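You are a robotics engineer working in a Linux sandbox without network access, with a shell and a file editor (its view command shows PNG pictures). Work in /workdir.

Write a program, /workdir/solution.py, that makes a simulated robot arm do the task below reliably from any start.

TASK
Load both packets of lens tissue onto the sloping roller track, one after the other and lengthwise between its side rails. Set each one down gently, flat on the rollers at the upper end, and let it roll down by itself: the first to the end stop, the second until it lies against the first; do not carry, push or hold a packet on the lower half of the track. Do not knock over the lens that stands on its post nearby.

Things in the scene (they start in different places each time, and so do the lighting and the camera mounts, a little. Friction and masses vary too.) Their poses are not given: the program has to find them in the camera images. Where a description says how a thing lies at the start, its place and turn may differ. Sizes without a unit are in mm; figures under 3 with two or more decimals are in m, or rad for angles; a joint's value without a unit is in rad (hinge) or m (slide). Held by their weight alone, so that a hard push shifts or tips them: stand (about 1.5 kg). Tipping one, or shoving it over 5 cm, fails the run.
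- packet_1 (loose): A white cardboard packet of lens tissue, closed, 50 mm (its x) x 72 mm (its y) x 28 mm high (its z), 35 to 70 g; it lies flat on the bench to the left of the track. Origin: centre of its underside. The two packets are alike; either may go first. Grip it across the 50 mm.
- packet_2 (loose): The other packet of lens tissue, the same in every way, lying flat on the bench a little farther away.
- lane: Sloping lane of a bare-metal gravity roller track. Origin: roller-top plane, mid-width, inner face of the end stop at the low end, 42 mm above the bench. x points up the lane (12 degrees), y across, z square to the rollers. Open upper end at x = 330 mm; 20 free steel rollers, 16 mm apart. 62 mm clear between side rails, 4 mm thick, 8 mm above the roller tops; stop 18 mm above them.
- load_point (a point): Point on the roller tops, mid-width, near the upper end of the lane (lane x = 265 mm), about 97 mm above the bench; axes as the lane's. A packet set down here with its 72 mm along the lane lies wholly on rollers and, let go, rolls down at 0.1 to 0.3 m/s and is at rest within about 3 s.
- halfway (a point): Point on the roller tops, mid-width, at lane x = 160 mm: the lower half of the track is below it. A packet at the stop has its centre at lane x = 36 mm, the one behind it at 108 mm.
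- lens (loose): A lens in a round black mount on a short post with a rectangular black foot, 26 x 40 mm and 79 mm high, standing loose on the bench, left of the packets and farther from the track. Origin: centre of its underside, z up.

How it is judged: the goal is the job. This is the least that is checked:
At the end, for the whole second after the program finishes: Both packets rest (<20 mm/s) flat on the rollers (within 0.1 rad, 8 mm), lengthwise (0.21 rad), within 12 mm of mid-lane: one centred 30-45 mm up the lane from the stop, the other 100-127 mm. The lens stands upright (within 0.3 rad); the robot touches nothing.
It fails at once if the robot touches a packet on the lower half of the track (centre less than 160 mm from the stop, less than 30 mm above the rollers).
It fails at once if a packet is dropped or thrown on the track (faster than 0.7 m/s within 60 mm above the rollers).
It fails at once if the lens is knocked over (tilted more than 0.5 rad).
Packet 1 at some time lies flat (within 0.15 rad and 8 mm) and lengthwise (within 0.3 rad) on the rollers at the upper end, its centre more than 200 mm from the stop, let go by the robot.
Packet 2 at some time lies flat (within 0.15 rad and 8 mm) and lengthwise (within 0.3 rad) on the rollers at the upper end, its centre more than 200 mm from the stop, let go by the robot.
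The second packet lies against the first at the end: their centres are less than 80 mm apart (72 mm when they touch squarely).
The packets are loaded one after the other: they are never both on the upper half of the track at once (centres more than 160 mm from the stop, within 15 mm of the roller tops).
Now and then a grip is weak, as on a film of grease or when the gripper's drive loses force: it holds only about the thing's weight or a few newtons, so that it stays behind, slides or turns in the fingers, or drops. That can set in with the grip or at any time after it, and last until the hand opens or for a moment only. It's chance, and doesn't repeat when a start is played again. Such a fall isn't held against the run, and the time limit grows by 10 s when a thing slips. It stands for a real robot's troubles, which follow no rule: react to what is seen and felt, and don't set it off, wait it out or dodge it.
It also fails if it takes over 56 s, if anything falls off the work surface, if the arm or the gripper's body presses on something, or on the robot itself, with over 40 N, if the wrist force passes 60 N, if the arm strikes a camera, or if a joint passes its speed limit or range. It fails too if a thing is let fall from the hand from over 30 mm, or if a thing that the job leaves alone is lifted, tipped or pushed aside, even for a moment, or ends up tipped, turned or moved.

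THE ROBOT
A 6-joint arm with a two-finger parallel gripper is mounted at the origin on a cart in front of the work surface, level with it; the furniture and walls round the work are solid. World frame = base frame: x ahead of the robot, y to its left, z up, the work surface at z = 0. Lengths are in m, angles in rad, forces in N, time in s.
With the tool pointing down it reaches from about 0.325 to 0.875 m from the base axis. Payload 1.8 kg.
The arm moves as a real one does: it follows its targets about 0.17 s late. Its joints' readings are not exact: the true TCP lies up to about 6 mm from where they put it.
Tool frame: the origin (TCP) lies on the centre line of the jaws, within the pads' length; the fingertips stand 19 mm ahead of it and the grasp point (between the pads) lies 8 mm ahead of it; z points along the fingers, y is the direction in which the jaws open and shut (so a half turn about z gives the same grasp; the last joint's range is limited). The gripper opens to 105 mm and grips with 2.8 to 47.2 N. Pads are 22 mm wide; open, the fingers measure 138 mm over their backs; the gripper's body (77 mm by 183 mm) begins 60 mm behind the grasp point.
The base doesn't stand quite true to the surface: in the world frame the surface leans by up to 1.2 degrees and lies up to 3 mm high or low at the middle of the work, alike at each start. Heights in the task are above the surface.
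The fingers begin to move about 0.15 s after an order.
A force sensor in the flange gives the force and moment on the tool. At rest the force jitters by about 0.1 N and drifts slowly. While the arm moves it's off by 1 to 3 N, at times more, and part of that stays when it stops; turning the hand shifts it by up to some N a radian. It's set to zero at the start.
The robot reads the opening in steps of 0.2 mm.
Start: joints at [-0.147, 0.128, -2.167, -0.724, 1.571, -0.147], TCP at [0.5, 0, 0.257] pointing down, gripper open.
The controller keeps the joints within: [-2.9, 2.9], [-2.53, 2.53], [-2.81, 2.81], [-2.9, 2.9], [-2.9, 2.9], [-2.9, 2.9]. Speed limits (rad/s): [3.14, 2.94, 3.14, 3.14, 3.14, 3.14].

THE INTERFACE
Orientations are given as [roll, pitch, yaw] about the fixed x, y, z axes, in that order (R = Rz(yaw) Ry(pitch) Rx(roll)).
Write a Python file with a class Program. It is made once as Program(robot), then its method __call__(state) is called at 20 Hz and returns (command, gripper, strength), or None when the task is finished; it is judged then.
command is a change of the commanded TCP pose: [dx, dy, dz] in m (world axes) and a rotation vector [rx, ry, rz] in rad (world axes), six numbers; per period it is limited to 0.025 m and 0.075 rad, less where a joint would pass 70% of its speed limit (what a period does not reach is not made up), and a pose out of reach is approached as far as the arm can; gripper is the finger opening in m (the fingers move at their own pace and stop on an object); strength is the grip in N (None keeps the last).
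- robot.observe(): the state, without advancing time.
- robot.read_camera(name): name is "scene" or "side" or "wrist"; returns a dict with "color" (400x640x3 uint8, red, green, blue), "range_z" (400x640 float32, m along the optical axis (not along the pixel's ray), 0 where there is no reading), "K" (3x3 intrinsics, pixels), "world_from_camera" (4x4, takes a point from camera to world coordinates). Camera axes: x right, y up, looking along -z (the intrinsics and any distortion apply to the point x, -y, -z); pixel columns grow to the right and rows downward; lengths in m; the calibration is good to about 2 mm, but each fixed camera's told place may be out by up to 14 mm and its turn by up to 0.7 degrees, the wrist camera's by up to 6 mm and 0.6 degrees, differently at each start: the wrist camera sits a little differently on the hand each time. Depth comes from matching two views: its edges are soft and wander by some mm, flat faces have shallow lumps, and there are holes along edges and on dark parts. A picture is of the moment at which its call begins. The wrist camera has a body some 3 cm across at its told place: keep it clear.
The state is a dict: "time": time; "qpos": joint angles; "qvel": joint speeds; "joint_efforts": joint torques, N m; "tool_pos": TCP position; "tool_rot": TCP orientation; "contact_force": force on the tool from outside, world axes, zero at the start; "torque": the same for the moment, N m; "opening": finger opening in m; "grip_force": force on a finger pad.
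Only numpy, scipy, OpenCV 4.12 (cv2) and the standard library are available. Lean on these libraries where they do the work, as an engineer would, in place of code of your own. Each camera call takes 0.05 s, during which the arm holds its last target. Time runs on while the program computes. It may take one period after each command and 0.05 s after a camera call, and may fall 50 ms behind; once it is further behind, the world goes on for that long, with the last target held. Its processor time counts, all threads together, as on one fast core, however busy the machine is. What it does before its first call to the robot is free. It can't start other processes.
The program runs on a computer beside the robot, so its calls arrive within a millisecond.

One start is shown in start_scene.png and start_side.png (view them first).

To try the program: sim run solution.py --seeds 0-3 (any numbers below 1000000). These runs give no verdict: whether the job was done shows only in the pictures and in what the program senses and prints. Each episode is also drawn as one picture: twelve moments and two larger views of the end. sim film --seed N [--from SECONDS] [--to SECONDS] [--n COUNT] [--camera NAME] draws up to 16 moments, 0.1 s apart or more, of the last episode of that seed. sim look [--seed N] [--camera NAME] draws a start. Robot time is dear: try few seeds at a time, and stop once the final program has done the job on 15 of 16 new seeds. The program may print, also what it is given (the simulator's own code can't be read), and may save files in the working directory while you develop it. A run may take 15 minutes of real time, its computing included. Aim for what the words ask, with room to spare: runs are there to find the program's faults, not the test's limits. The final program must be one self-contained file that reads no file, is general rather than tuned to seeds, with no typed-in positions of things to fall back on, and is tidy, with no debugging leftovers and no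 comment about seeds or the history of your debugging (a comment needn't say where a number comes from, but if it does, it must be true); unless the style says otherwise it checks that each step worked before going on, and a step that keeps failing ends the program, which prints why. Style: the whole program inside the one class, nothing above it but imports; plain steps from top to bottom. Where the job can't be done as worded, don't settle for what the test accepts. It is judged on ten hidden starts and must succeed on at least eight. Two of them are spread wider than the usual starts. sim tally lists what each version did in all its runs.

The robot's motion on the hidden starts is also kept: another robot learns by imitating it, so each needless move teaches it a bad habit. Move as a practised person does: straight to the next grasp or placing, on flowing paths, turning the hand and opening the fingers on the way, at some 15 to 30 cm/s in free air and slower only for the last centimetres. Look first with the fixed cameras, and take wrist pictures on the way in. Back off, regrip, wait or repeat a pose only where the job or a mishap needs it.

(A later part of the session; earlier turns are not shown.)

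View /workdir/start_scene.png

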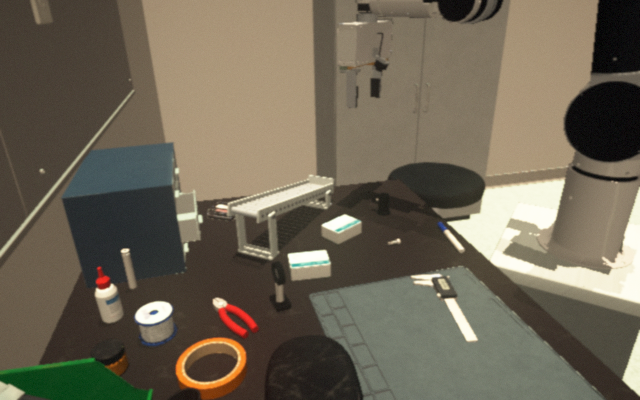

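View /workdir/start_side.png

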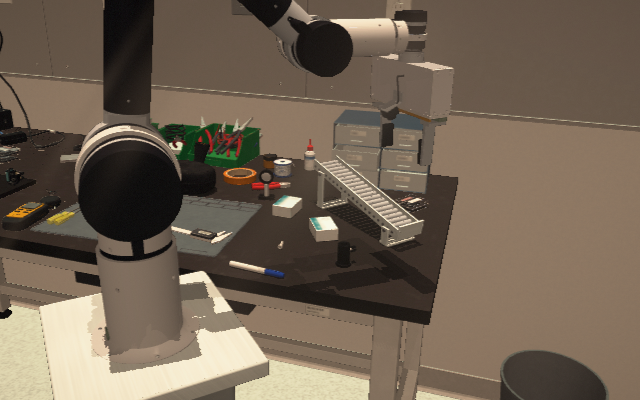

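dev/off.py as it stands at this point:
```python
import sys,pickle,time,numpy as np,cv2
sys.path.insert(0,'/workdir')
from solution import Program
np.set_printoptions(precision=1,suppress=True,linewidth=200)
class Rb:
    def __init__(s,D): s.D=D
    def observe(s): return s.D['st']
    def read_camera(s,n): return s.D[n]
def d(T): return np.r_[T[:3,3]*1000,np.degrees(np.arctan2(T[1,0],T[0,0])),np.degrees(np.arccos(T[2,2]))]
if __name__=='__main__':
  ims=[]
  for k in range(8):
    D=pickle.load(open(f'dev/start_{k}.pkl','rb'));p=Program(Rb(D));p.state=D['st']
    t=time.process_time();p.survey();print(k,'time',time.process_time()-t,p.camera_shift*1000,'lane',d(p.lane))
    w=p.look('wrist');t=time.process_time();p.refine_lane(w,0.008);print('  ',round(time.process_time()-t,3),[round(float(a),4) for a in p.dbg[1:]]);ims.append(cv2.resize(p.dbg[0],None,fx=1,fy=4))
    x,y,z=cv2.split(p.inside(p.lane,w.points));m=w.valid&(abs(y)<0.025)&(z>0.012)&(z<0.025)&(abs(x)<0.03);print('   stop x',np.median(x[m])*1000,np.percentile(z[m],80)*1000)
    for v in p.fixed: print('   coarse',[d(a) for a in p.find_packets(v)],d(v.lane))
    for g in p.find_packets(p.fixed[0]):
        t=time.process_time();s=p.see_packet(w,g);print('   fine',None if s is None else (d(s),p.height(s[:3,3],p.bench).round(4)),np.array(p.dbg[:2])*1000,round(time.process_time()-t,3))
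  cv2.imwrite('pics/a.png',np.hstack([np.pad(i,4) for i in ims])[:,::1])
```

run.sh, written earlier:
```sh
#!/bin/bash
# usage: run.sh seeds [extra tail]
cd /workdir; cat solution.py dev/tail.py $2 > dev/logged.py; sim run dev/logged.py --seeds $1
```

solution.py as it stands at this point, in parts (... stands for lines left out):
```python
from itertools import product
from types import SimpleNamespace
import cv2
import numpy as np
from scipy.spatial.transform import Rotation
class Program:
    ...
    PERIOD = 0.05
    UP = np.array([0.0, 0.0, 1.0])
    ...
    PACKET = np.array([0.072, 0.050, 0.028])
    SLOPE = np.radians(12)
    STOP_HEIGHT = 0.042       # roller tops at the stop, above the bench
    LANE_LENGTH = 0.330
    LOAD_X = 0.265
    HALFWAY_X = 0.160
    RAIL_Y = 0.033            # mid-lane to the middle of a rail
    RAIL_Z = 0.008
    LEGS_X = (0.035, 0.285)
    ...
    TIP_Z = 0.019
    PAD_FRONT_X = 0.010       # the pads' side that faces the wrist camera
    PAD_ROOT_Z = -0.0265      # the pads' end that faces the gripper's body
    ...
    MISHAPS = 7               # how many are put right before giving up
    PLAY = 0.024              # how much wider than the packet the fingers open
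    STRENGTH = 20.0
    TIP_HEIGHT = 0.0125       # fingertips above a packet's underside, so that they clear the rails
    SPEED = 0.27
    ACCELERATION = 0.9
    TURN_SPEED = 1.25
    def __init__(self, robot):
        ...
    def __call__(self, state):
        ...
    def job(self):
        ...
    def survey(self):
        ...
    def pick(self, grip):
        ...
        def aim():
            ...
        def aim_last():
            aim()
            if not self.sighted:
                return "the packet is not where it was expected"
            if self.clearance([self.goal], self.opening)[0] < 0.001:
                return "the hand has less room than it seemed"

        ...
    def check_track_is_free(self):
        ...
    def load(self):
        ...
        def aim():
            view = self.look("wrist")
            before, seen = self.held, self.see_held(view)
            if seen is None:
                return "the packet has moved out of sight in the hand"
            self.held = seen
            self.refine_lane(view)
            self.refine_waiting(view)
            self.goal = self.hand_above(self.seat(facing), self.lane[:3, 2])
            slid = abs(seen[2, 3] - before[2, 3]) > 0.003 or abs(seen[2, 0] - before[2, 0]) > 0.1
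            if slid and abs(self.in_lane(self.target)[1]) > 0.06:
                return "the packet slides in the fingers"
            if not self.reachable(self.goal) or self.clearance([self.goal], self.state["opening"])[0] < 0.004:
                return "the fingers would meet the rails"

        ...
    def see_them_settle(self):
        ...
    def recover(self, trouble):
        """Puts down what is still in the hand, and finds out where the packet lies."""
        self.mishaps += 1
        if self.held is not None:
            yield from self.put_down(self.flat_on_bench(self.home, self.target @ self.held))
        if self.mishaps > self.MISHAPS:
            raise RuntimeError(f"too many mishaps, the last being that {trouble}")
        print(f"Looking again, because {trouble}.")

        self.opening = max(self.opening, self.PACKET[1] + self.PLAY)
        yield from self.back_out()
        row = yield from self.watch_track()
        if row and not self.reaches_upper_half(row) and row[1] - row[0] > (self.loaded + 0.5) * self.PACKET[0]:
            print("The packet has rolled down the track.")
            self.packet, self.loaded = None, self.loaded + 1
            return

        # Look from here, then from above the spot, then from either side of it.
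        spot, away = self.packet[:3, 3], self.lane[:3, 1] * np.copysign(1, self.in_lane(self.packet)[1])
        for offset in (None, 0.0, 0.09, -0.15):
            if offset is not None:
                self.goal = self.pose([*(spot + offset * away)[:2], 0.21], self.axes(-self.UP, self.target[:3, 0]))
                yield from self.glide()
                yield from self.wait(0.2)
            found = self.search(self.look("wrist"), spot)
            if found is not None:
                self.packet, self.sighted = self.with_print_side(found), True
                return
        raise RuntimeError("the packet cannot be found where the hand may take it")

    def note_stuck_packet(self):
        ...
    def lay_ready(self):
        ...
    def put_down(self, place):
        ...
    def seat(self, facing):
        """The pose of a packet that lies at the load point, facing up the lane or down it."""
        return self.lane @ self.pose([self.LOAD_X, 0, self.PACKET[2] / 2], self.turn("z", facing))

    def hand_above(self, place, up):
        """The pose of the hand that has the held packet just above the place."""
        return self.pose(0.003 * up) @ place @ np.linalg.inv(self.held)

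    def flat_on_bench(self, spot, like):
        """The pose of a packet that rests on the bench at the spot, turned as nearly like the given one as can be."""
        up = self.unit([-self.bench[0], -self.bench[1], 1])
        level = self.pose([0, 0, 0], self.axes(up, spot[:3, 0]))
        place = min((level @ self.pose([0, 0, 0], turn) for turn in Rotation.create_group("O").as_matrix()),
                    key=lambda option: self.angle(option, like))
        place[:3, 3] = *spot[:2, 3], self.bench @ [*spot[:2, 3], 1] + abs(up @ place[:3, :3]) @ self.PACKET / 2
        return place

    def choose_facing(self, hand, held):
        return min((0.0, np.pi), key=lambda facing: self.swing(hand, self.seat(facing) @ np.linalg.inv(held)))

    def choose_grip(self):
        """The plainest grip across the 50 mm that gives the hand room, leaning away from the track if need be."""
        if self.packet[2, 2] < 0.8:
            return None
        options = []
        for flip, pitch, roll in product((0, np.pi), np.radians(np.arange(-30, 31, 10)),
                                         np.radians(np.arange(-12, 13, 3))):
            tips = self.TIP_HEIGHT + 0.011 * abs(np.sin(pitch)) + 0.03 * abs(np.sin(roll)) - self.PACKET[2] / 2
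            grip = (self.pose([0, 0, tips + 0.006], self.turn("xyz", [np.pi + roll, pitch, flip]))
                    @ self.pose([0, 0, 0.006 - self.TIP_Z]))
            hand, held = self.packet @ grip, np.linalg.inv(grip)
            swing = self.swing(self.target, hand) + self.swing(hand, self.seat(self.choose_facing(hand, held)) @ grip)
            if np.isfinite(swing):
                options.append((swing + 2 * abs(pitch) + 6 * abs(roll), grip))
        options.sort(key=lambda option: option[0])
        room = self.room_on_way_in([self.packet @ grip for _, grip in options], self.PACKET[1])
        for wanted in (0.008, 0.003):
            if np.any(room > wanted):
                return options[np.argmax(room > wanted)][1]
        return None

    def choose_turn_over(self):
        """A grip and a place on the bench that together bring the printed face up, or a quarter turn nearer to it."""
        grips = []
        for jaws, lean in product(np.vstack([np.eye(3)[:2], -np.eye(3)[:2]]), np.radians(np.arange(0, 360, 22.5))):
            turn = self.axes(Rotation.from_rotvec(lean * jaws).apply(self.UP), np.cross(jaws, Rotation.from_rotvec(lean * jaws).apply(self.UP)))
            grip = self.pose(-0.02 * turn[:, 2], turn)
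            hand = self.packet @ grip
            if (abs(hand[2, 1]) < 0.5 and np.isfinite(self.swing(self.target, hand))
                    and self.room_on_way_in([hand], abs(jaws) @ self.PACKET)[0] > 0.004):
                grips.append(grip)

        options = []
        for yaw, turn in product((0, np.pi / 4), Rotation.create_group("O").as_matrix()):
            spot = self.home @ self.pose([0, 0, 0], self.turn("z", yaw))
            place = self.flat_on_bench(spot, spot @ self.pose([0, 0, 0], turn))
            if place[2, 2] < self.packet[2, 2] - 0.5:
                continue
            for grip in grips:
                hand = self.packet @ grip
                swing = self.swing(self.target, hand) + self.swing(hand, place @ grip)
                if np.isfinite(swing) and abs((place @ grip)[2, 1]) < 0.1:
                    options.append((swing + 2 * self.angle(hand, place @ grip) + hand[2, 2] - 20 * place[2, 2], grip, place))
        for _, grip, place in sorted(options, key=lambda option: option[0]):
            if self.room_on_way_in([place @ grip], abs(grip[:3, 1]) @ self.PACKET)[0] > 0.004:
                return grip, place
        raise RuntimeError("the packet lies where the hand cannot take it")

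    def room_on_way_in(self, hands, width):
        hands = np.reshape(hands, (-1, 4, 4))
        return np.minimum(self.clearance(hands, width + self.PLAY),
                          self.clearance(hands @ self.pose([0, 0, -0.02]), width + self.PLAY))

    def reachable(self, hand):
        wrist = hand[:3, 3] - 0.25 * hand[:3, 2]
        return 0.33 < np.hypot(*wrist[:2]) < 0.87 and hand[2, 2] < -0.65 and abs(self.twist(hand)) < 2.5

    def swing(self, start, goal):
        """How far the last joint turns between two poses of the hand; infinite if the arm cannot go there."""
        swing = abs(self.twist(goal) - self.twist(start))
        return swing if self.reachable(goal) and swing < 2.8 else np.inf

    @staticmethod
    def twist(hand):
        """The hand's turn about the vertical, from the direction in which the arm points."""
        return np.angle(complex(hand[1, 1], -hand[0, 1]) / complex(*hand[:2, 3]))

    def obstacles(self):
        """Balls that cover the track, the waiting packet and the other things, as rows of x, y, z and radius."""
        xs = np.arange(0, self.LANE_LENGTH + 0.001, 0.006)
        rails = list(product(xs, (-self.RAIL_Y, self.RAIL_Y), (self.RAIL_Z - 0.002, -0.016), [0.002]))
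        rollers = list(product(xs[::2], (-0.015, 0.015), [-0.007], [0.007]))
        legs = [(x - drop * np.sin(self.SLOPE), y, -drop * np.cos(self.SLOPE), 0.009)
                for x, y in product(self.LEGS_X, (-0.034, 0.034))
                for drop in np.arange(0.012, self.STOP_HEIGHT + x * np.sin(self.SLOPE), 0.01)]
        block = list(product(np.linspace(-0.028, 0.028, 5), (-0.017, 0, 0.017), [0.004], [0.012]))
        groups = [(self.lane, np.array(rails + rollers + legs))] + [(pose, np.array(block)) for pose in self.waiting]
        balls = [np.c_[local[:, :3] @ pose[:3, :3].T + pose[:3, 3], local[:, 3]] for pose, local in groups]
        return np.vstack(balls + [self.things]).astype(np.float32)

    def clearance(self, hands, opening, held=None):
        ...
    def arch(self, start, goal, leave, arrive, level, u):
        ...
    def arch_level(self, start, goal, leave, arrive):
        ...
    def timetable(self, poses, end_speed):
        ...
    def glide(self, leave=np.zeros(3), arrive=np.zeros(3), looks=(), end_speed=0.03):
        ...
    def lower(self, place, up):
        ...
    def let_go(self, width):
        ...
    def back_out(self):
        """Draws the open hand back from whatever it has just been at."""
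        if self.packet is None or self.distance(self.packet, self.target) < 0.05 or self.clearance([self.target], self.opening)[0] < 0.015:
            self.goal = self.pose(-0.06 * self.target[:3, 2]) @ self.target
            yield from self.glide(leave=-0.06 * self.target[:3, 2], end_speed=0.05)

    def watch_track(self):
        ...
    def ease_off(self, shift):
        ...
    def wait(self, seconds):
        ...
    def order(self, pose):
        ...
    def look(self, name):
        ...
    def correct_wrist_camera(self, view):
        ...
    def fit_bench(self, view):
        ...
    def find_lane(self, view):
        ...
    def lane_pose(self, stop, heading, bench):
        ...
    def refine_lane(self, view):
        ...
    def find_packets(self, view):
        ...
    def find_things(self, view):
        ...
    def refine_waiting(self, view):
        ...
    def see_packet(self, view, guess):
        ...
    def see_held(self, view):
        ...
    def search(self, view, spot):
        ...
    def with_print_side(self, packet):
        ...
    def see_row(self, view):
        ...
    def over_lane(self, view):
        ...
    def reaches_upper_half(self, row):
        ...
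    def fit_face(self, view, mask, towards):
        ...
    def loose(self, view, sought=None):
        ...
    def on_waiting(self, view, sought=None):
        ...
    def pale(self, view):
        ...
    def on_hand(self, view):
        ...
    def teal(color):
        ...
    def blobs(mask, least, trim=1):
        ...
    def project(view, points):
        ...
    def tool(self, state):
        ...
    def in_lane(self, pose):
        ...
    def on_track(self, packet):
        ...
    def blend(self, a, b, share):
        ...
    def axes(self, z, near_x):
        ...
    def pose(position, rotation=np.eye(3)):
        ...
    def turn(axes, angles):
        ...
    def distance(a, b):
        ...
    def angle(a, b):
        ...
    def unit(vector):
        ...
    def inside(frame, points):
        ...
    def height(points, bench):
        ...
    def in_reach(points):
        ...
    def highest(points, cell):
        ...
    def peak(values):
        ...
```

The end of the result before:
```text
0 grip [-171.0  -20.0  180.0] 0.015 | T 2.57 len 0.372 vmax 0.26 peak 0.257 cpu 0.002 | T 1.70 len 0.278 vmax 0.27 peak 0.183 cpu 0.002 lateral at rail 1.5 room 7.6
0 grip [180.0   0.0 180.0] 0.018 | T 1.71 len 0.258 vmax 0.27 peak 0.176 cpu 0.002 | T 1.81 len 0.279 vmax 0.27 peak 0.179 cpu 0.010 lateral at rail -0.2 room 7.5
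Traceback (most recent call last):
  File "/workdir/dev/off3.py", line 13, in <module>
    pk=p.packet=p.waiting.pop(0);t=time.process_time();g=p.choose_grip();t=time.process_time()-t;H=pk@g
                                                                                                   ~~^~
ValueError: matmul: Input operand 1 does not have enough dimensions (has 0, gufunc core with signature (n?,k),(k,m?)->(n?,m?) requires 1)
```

```bash
cd /workdir; sed -i 's/complex(hand\[1, 1\], -hand\[0, 1\])/complex(-hand[1, 1], hand[0, 1])/' solution.py; python3 dev/off3.py
```

```text
0 grip [180.0   0.0   0.0] 0.018 | T 1.77 len 0.357 vmax 0.27 peak 0.257 cpu 0.001 | T 1.71 len 0.281 vmax 0.27 peak 0.175 cpu 0.002 lateral at rail 1.0 room 7.5
0 grip [180.0   0.0   0.0] 0.017 | T 1.72 len 0.266 vmax 0.27 peak 0.171 cpu 0.007 | T 1.81 len 0.279 vmax 0.27 peak 0.179 cpu 0.009 lateral at rail -0.2 room 7.5
1 grip [180.0   0.0   0.0] 0.018 | T 1.78 len 0.360 vmax 0.27 peak 0.257 cpu 0.001 | T 1.98 len 0.287 vmax 0.27 peak 0.175 cpu 0.009 lateral at rail 1.2 room 7.5
1 grip [180.0   0.0   0.0] 0.017 | T 1.59 len 0.262 vmax 0.27 peak 0.170 cpu 0.009 | T 1.72 len 0.277 vmax 0.27 peak 0.180 cpu 0.012 lateral at rail -0.0 room 7.5
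2 grip [180.0   0.0   0.0] 0.019 | T 1.54 len 0.295 vmax 0.27 peak 0.257 cpu 0.001 | T 1.88 len 0.280 vmax 0.27 peak 0.176 cpu 0.008 lateral at rail 1.1 room 7.5
2 grip [177.0 -10.0   0.0] 0.017 | T 1.51 len 0.257 vmax 0.27 peak 0.172 cpu 0.007 | T 1.70 len 0.285 vmax 0.27 peak 0.192 cpu 0.010 lateral at rail -0.3 room 7.7
3 grip [180.0   0.0   0.0] 0.018 | T 1.62 len 0.318 vmax 0.27 peak 0.257 cpu 0.001 | T 1.76 len 0.287 vmax 0.27 peak 0.175 cpu 0.010 lateral at rail 1.5 room 7.5
3 grip [177.0 -10.0   0.0] 0.017 | T 1.50 len 0.254 vmax 0.27 peak 0.170 cpu 0.010 | T 1.70 len 0.282 vmax 0.27 peak 0.190 cpu 0.014 lateral at rail -0.2 room 7.7
4 grip [180.0   0.0   0.0] 0.018 | T 1.59 len 0.309 vmax 0.27 peak 0.257 cpu 0.001 | T 1.92 len 0.282 vmax 0.27 peak 0.176 cpu 0.009 lateral at rail 1.4 room 7.5
4 grip [177.0   0.0   0.0] 0.016 | T 1.55 len 0.270 vmax 0.27 peak 0.171 cpu 0.007 | T 1.69 len 0.282 vmax 0.27 peak 0.181 cpu 0.009 lateral at rail -0.4 room 7.3
5 grip [180.0   0.0   0.0] 0.018 | T 1.72 len 0.343 vmax 0.27 peak 0.257 cpu 0.001 | T 1.96 len 0.294 vmax 0.27 peak 0.176 cpu 0.009 lateral at rail 1.6 room 7.5
5 grip [180.0   0.0   0.0] 0.017 | T 1.59 len 0.262 vmax 0.27 peak 0.168 cpu 0.007 | T 1.70 len 0.276 vmax 0.27 peak 0.176 cpu 0.010 lateral at rail -0.0 room 7.5
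6 grip [180.0   0.0   0.0] 0.019 | T 1.80 len 0.363 vmax 0.27 peak 0.257 cpu 0.001 | T 1.76 len 0.276 vmax 0.27 peak 0.175 cpu 0.009 lateral at rail 1.6 room 7.5
6 grip [168.0   0.0   0.0] 0.018 | T 1.56 len 0.267 vmax 0.27 peak 0.173 cpu 0.009 | T 1.66 len 0.273 vmax 0.27 peak 0.187 cpu 0.011 lateral at rail -0.6 room 6.4
7 grip [180.0   0.0   0.0] 0.019 | T 1.66 len 0.325 vmax 0.27 peak 0.257 cpu 0.001 | T 1.75 len 0.293 vmax 0.27 peak 0.173 cpu 0.002 lateral at rail 1.6 room 7.5
7 grip [180.0   0.0   0.0] 0.018 | T 1.57 len 0.263 vmax 0.27 peak 0.170 cpu 0.010 | T 1.70 len 0.278 vmax 0.27 peak 0.179 cpu 0.013 lateral at rail -0.3 room 7.5
4 9.66 [-11.7 138.2] 442 164
4 10.06 [-12.2 133.0] 0 9
4 10.46 [-11.3 143.9] 0 4
4 10.86 [ -9.9 135.2] 0 1
4 11.26 [-11.9 131.9] 0 3
4 11.66 [-10.8 130.9] 0 4
4 12.06 [ -9.6 135.5] 0 1
4 12.46 [-12.1 136.3] 0 1
4 12.86 [-10.7 130.2] 0 1
4 13.26 [-10.1 133.0] 0 1
4 13.66 [-10.7 135.7] 0 4
4 14.06 [-10.2 132.0] 0 2
4 14.46 [-12.2 136.5] 0 1
2 9.77 [ -3.0 150.1] 376 186
2 10.17 [ -3.1 143.9] 0 17
2 10.57 [ -5.2 144.7] 0 6
3 10.66 [ -9.5 138.7] 565 198
3 11.06 [ -9.4 134.6] 0 15
3 11.46 [-12.6 139.9] 0 12
```

```bash
cd /workdir; python3 - <<'E'
s=open('solution.py').read()
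s=s.replace('''np.radians(np.arange(-12, 13, 3))):
            tips = self.TIP_HEIGHT + 0.011 * abs(np.sin(pitch)) + 0.03 * abs(np.sin(roll)) - self.PACKET[2] / 2
''','''np.radians(np.arange(-9, 10, 3))):
            tips = self.TIP_HEIGHT + 0.011 * abs(np.sin(pitch)) + 0.016 * abs(np.sin(roll)) - self.PACKET[2] / 2
''')
a=s.index('    def choose_turn_over'); b=s.index('    def room_on_way_in')
s=s[:a]+'''    def choose_turn_over(self):
        """A grip and a free place on the bench that bring the printed face up, or a quarter turn nearer to it."""
        grips = []
        for jaws, lean in product(np.vstack([np.eye(3)[:2], -np.eye(3)[:2]]), np.radians(np.arange(0, 360, 22.5))):
            fingers = Rotation.from_rotvec(lean * jaws).apply(self.UP)
            grip = self.pose(-0.02 * fingers, self.axes(fingers, np.cross(jaws, fingers)))
            hand = self.packet @ grip
            if (abs(hand[2, 1]) < 0.5 and np.isfinite(self.swing(self.target, hand))
                    and self.room_on_way_in(hand, abs(jaws) @ self.PACKET)[0] > 0.005):
                grips.append(grip)

        options = []
        away = self.lane[:3, 1] * np.copysign(1, self.in_lane(self.home)[1])
        for shift, yaw, turn in product((0, 0.04), (0, np.pi / 4), Rotation.create_group("O").as_matrix()):
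            spot = self.pose(shift * away) @ self.home @ self.pose([0, 0, 0], self.turn("z", yaw))
            place = self.rest_on_bench(spot @ self.pose([0, 0, 0], turn))
            if place[2, 2] < min(self.packet[2, 2] + 0.4, 0.9):
                continue
            for grip in grips:
                hand, there = self.packet @ grip, place @ grip
                effort = self.swing(self.target, hand) + self.swing(hand, there) + 2 * self.angle(hand, there)
                if np.isfinite(effort) and abs(there[2, 1]) < 0.1:
                    options.append((effort + hand[2, 2] + 5 * shift - 20 * place[2, 2], grip, place))

        for _, grip, place in sorted(options, key=lambda option: option[0]):
            raised = self.pose(0.01 * self.UP) @ place @ grip
            next_grip = place @ self.pose([0, 0, 0.018], self.turn("x", np.pi))
            if (self.room_on_way_in(place @ grip, abs(grip[:3, 1]) @ self.PACKET)[0] > 0.005
                    and self.clearance(raised, 0, np.linalg.inv(grip))[0] > 0.01
                    and (place[2, 2] < 0.9 or self.room_on_way_in(next_grip, self.PACKET[1])[0] > 0.01)):
                return grip, place
        raise RuntimeError("the packet lies where the hand cannot take it")

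'''+s[b:]
a=s.index('    def flat_on_bench'); b=s.index('    def choose_facing')
s=s[:a]+'''    def rest_on_bench(self, packet):
        """The packet's pose, raised or lowered until it rests on the bench."""
        gap = self.height(packet[:3, 3], self.bench) - abs(packet[2, :3]) @ self.PACKET / 2
        return self.pose(-gap * self.UP) @ packet

'''+s[b:]
s=s.replace('''            yield from self.put_down(self.flat_on_bench(self.home, self.target @ self.held))
''','''            facing = 0.0 if self.home[:3, 0] @ self.packet[:3, 0] > 0 else np.pi
            yield from self.put_down(self.rest_on_bench(self.home @ self.pose([0, 0, 0], self.turn("z", facing))))
''')
s=s.replace("self.clearance([self.goal]","self.clearance(self.goal").replace("self.clearance([self.target]","self.clearance(self.target")
open('solution.py','w').write(s)
E
cat > dev/off4.py <<'E'
from off import *
from scipy.spatial.transform import Rotation as Ro
D=pickle.load(open(f'dev/start_7.pkl','rb'));p=Program(Rb(D));p.state=D['st'];p.survey();p.waiting=[]
hd=np.arctan2(p.lane[1,0],p.lane[0,0]);p.target=p.seat(0)@p.pose([0,0,.018],p.turn('x',np.pi))
def at(x,y,yaw,R=np.eye(3)):
    q=p.lane[:3,3]+p.turn('z',hd)@[x,y,0];return p.rest_on_bench(p.pose(q,p.turn('z',hd+np.radians(yaw))@R))
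for x in (.28,.32):
  for y in (.1,.11,.12,.13):
    o='x %d y %d: '%(x*1000,y*1000)
    for yaw in (15,0,-15,-30,-45,-60):
        p.home=p.packet=at(x,y,yaw);g=p.choose_grip()
        if g is None:
            try: g,pl=p.choose_turn_over();o+='  move        '
            except RuntimeError: o+='  FAIL        '
        else:
            e=Ro.from_matrix(g[:3,:3]@p.turn('x',np.pi)).as_euler('xyz',degrees=True);o+='r%3d p%3d %4.1f|'%(round(e[0]),round(e[1]),p.room_on_way_in(p.packet@g,.05)[0]*1000)
    print(o)
p.home=at(.29,.133,-40)
for name,R in (('flat',np.eye(3)),('side+',p.turn('x',np.pi/2)),('side-',p.turn('x',-np.pi/2)),('end+',p.turn('y',np.pi/2)),('end-',p.turn('y',-np.pi/2)),('upside',p.turn('x',np.pi))):
  for y in (.05,.07,.1,.13):
    o='%7s y %3d: '%(name,y*1000)
    for yaw in (0,-30,-60,-90,45):
        p.packet=at(.23,y,yaw,R);p.target=p.pose([*p.packet[:2,3],.18],p.turn('xyz',[np.pi,0,1.2]));n=0;t=time.process_time()
        try:
            while p.choose_grip() is None and n<4:
                g,pl=p.choose_turn_over();p.packet=pl;p.target=pl@g@p.pose([0,0,-.06]);n+=1
            o+=' %d (%.2f)'%(n,time.process_time()-t)
        except RuntimeError: o+=' FAIL%d   '%n
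    print(o)
E
python3 dev/off4.py
```

```text
x 280 y 100: r -9 p 30  5.4|r -9 p-10  3.9|r -9 p-10  3.0|r -3 p-20  9.4|r -3 p-10 11.0|r -3 p  0 11.5|
x 280 y 110: r -9 p 30 10.6|r -9 p-10  9.1|r -6 p-10  9.1|r -3 p-10  9.1|r  0 p-10 11.0|r  0 p  0 12.9|
x 280 y 120: r -9 p  0  8.9|r -9 p  0  8.6|r -9 p  0  8.8|r -6 p  0  8.5|r -3 p  0 11.5|r  0 p  0 14.4|
x 280 y 130: r -6 p  0 10.5|r -6 p  0 10.7|r -6 p  0 10.5|r -3 p  0  9.4|r  0 p  0 14.4|r  0 p  0 14.4|
x 320 y 100: r  0 p 20 14.3|r  0 p 30  9.7|r -9 p-10  4.1|r -9 p-10  8.9|r  0 p-20  8.1|r  0 p-10 14.1|
x 320 y 110: r -3 p 10  9.0|r  0 p 30 10.9|r -9 p-20  9.7|r  0 p-30  8.1|r -3 p-10 11.2|r  0 p  0 10.2|
x 320 y 120: r  0 p 10 12.4|r  0 p 30 15.1|r -9 p-10  9.0|r  0 p-20  9.9|r  0 p-10 14.6|r  0 p  0 14.4|
x 320 y 130: r  0 p 10 14.4|r -3 p  0  8.2|r -6 p  0 10.2|r -3 p  0  9.0|r  0 p  0 12.4|r  0 p  0 14.4|
   flat y  50:  FAIL0    FAIL0    1 (0.05) FAIL0    FAIL0   
   flat y  70:  1 (0.05) FAIL0    0 (0.02) 0 (0.02) 1 (0.06)
   flat y 100:  0 (0.02) 0 (0.02) 0 (0.02) 0 (0.02) 0 (0.02)
   flat y 130:  0 (0.01) 0 (0.01) 0 (0.01) 0 (0.02) 0 (0.02)
  side+ y  50:  FAIL0    FAIL0    FAIL0    FAIL0    FAIL0   
  side+ y  70:  FAIL0    FAIL0    FAIL0    FAIL0    FAIL0   
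  side+ y 100:  FAIL0    FAIL0    FAIL0    FAIL0    FAIL0   
  side+ y 130:  FAIL0    FAIL0    FAIL0    FAIL0    FAIL0   
  side- y  50:  FAIL0    FAIL0    FAIL0    FAIL0    FAIL0   
  side- y  70:  1 (0.03) FAIL0    FAIL0    FAIL0    FAIL0   
  side- y 100:  1 (0.04) 1 (0.04) 1 (0.04) FAIL0    1 (0.03)
  side- y 130:  1 (0.04) 1 (0.04) 1 (0.04) FAIL0    1 (0.03)
   end+ y  50:  FAIL0    FAIL0    FAIL0    FAIL0    FAIL0   
   end+ y  70:  FAIL0    FAIL0    FAIL0    FAIL0    FAIL0   
   end+ y 100:  FAIL0    FAIL0    FAIL0    FAIL0    1 (0.04)
   end+ y 130:  FAIL0    FAIL0    FAIL0    FAIL0    1 (0.04)
   end- y  50:  FAIL0    FAIL0    FAIL0    FAIL0    FAIL0   
   end- y  70:  FAIL0    FAIL0    1 (0.03) 1 (0.03) FAIL0   
   end- y 100:  FAIL0    1 (0.03) 1 (0.03) 1 (0.04) FAIL0   
   end- y 130:  FAIL0    1 (0.03) 1 (0.03) 1 (0.04) FAIL0   
 upside y  50:  FAIL0    FAIL0    FAIL1    FAIL0    FAIL0   
 upside y  70:  2 (0.06) FAIL0    FAIL1    FAIL1    2 (0.06)
 upside y 100:  2 (0.07) FAIL1    2 (0.07) FAIL1    2 (0.07)
 upside y 130:  2 (0.08) FAIL1    2 (0.07) FAIL1    2 (0.08)
```

```bash
cd /workdir; python3 - <<'E'
s=open('solution.py').read()
a=s.index('    def choose_turn_over'); b=s.index('    def room_on_way_in')
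s=s[:a]+'''    def choose_turn_over(self):
        """The first grip and place of the fewest moves that leave the packet print up, with room to grip it."""
        grips = []
        for jaws, lean in product(np.vstack([np.eye(3)[:2], -np.eye(3)[:2]]), np.radians(np.arange(0, 360, 22.5))):
            fingers = Rotation.from_rotvec(lean * jaws).apply(self.UP)
            grips.append(self.pose(-0.02 * fingers, self.axes(fingers, np.cross(jaws, fingers))))
        grips = np.array(grips)
        widths = abs(grips[:, :3, 1]) @ self.PACKET

        # The packet could be laid on any face, at or beside where it first lay.
        away = self.lane[:3, 1] * np.copysign(1, self.in_lane(self.home)[1])
        places = np.array([
            self.rest_on_bench(self.pose(shift * away) @ self.home @ self.pose([0, 0, 0], self.turn("z", yaw) @ turn))
            for shift, yaw, turn in product((0, 0.04), (0, np.pi / 4), Rotation.create_group("O").as_matrix())])

        # Which grips are possible where it lies now, and which at each place.
        hands = np.concatenate([[self.packet], places])[:, None] @ grips
        possible = (abs(hands[..., 2, 1]) < 0.5) & self.reachable(hands)
        for width in np.unique(widths):
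            tried = possible & (widths == width)
            possible[tried] = self.room_on_way_in(hands[tried], width) > 0.005
        here, there = possible[0], possible[1:]

        # Work back from the places at which it is ready, through those that share a grip with them.
        plain = places @ self.pose([0, 0, 0.018], self.turn("x", np.pi))
        useful = (places[:, 2, 2] > 0.9) & (self.room_on_way_in(plain, self.PACKET[1]) > 0.01)
        for _ in range(3):
            efforts = {(i, j): self.swing(self.target, hands[0, j]) + self.swing(hands[0, j], hands[1 + i, j])
                       + 2 * self.angle(hands[0, j], hands[1 + i, j]) + 2 * hands[0, j, 2, 2]
                       for i, j in zip(*np.nonzero(useful[:, None] & there & here))}
            if np.isfinite(min(efforts.values(), default=np.inf)):
                i, j = min(efforts, key=efforts.get)
                return grips[j], places[i]
            useful = (there & there[useful].any(axis=0)).any(axis=1)
        raise RuntimeError("the packet lies where the hand cannot take it")

'''+s[b:]
a=s.index('    def reachable'); b=s.index('    def swing')
s=s[:a]+'''    def reachable(self, hands):
        wrist = np.linalg.norm(hands[..., :2, 3] - 0.25 * hands[..., :2, 2], axis=-1)
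        return (wrist > 0.33) & (wrist < 0.87) & (hands[..., 2, 2] < -0.65) & (abs(self.twist(hands)) < 2.5)

'''+s[b:]
a=s.index('    def twist'); b=s.index('    def obstacles')
s=s[:a]+'''    def twist(hands):
        """The hand's turn about the vertical, from the direction in which the arm points."""
        return np.angle((1j * hands[..., 0, 1] - hands[..., 1, 1]) / (hands[..., 0, 3] + 1j * hands[..., 1, 3]))

'''+s[b:]
open('solution.py','w').write(s)
E
python3 dev/off4.py | tail -24;  dev/run.sh 7-10
```

```text
   flat y  50:  FAIL0    FAIL0    1 (0.16) FAIL0    FAIL0   
   flat y  70:  1 (0.17) FAIL0    0 (0.02) 0 (0.02) 1 (0.17)
   flat y 100:  0 (0.02) 0 (0.02) 0 (0.02) 0 (0.02) 0 (0.02)
   flat y 130:  0 (0.02) 0 (0.02) 0 (0.02) 0 (0.02) 0 (0.02)
  side+ y  50:  FAIL0    FAIL0    FAIL0    FAIL0    FAIL0   
  side+ y  70:  2 (0.22) FAIL0    FAIL0    FAIL0    FAIL0   
  side+ y 100:  2 (0.21) 2 (0.21) 2 (0.22) FAIL0    2 (0.22)
  side+ y 130:  2 (0.22) 2 (0.22) 2 (0.22) 2 (0.23) 2 (0.23)
  side- y  50:  FAIL0    FAIL0    FAIL0    FAIL0    FAIL0   
  side- y  70:  1 (0.14) FAIL0    FAIL0    FAIL0    FAIL0   
  side- y 100:  1 (0.13) 1 (0.13) 1 (0.13) FAIL0    1 (0.13)
  side- y 130:  1 (0.12) 1 (0.12) 1 (0.12) 2 (0.22) 1 (0.12)
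   end+ y  50:  FAIL0    FAIL0    FAIL0    FAIL0    FAIL0   
   end+ y  70:  FAIL0    FAIL0    2 (0.23) 2 (0.24) FAIL0   
   end+ y 100:  2 (0.23) 2 (0.22) 2 (0.22) 2 (0.22) 1 (0.13)
   end+ y 130:  2 (0.22) 2 (0.22) 2 (0.22) 2 (0.22) 1 (0.12)
   end- y  50:  FAIL0    FAIL0    FAIL0    FAIL0    FAIL0   
   end- y  70:  FAIL0    FAIL0    1 (0.13) 1 (0.13) FAIL0   
   end- y 100:  2 (0.23) 1 (0.12) 1 (0.12) 1 (0.12) 2 (0.23)
   end- y 130:  2 (0.23) 1 (0.12) 1 (0.12) 1 (0.12) 2 (0.22)
 upside y  50:  FAIL0    FAIL0    2 (0.25) FAIL0    FAIL0   
 upside y  70:  2 (0.24) FAIL0    2 (0.24) 2 (0.24) 2 (0.25)
 upside y 100:  2 (0.24) 2 (0.23) 2 (0.23) 2 (0.23) 2 (0.24)
 upside y 130:  2 (0.23) 2 (0.23) 2 (0.24) 2 (0.24) 2 (0.24)
seed 7: ran (12.38 s, 0.13 s of it while the program computed)
  peaks (forces smoothed over 0.04 s; joint_speed as a share of its limit): {'wrist_N': 5.67, 'joint_speed': 0.55}
  printed:
    log 6
    Both packets lie at the stop.
seed 8: ran (12.59 s, 0.14 s of it while the program computed)
  peaks (forces smoothed over 0.04 s; joint_speed as a share of its limit): {'wrist_N': 6.38, 'joint_speed': 0.33}
  printed:
    log 7
    Both packets lie at the stop.
seed 9: ran (12.83 s, 0.13 s of it while the program computed)
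  peaks (forces smoothed over 0.04 s; joint_speed as a share of its limit): {'wrist_N': 6.15, 'joint_speed': 0.52}
  printed:
    log 9
    Both packets lie at the stop.
seed 10: ran (11.83 s, 0.13 s of it while the program computed)
  peaks (forces smoothed over 0.04 s; joint_speed as a share of its limit): {'wrist_N': 6.25, 'joint_speed': 0.51}
  printed:
    log 8
    Both packets lie at the stop.
seed 7 drawn, picture: /workdir/pics/film_18_7.png
seed 8 drawn, picture: /workdir/pics/film_18_8.png
seed 9 drawn, picture: /workdir/pics/film_18_9.png
seed 10 drawn, picture: /workdir/pics/film_18_10.png
4 run
```

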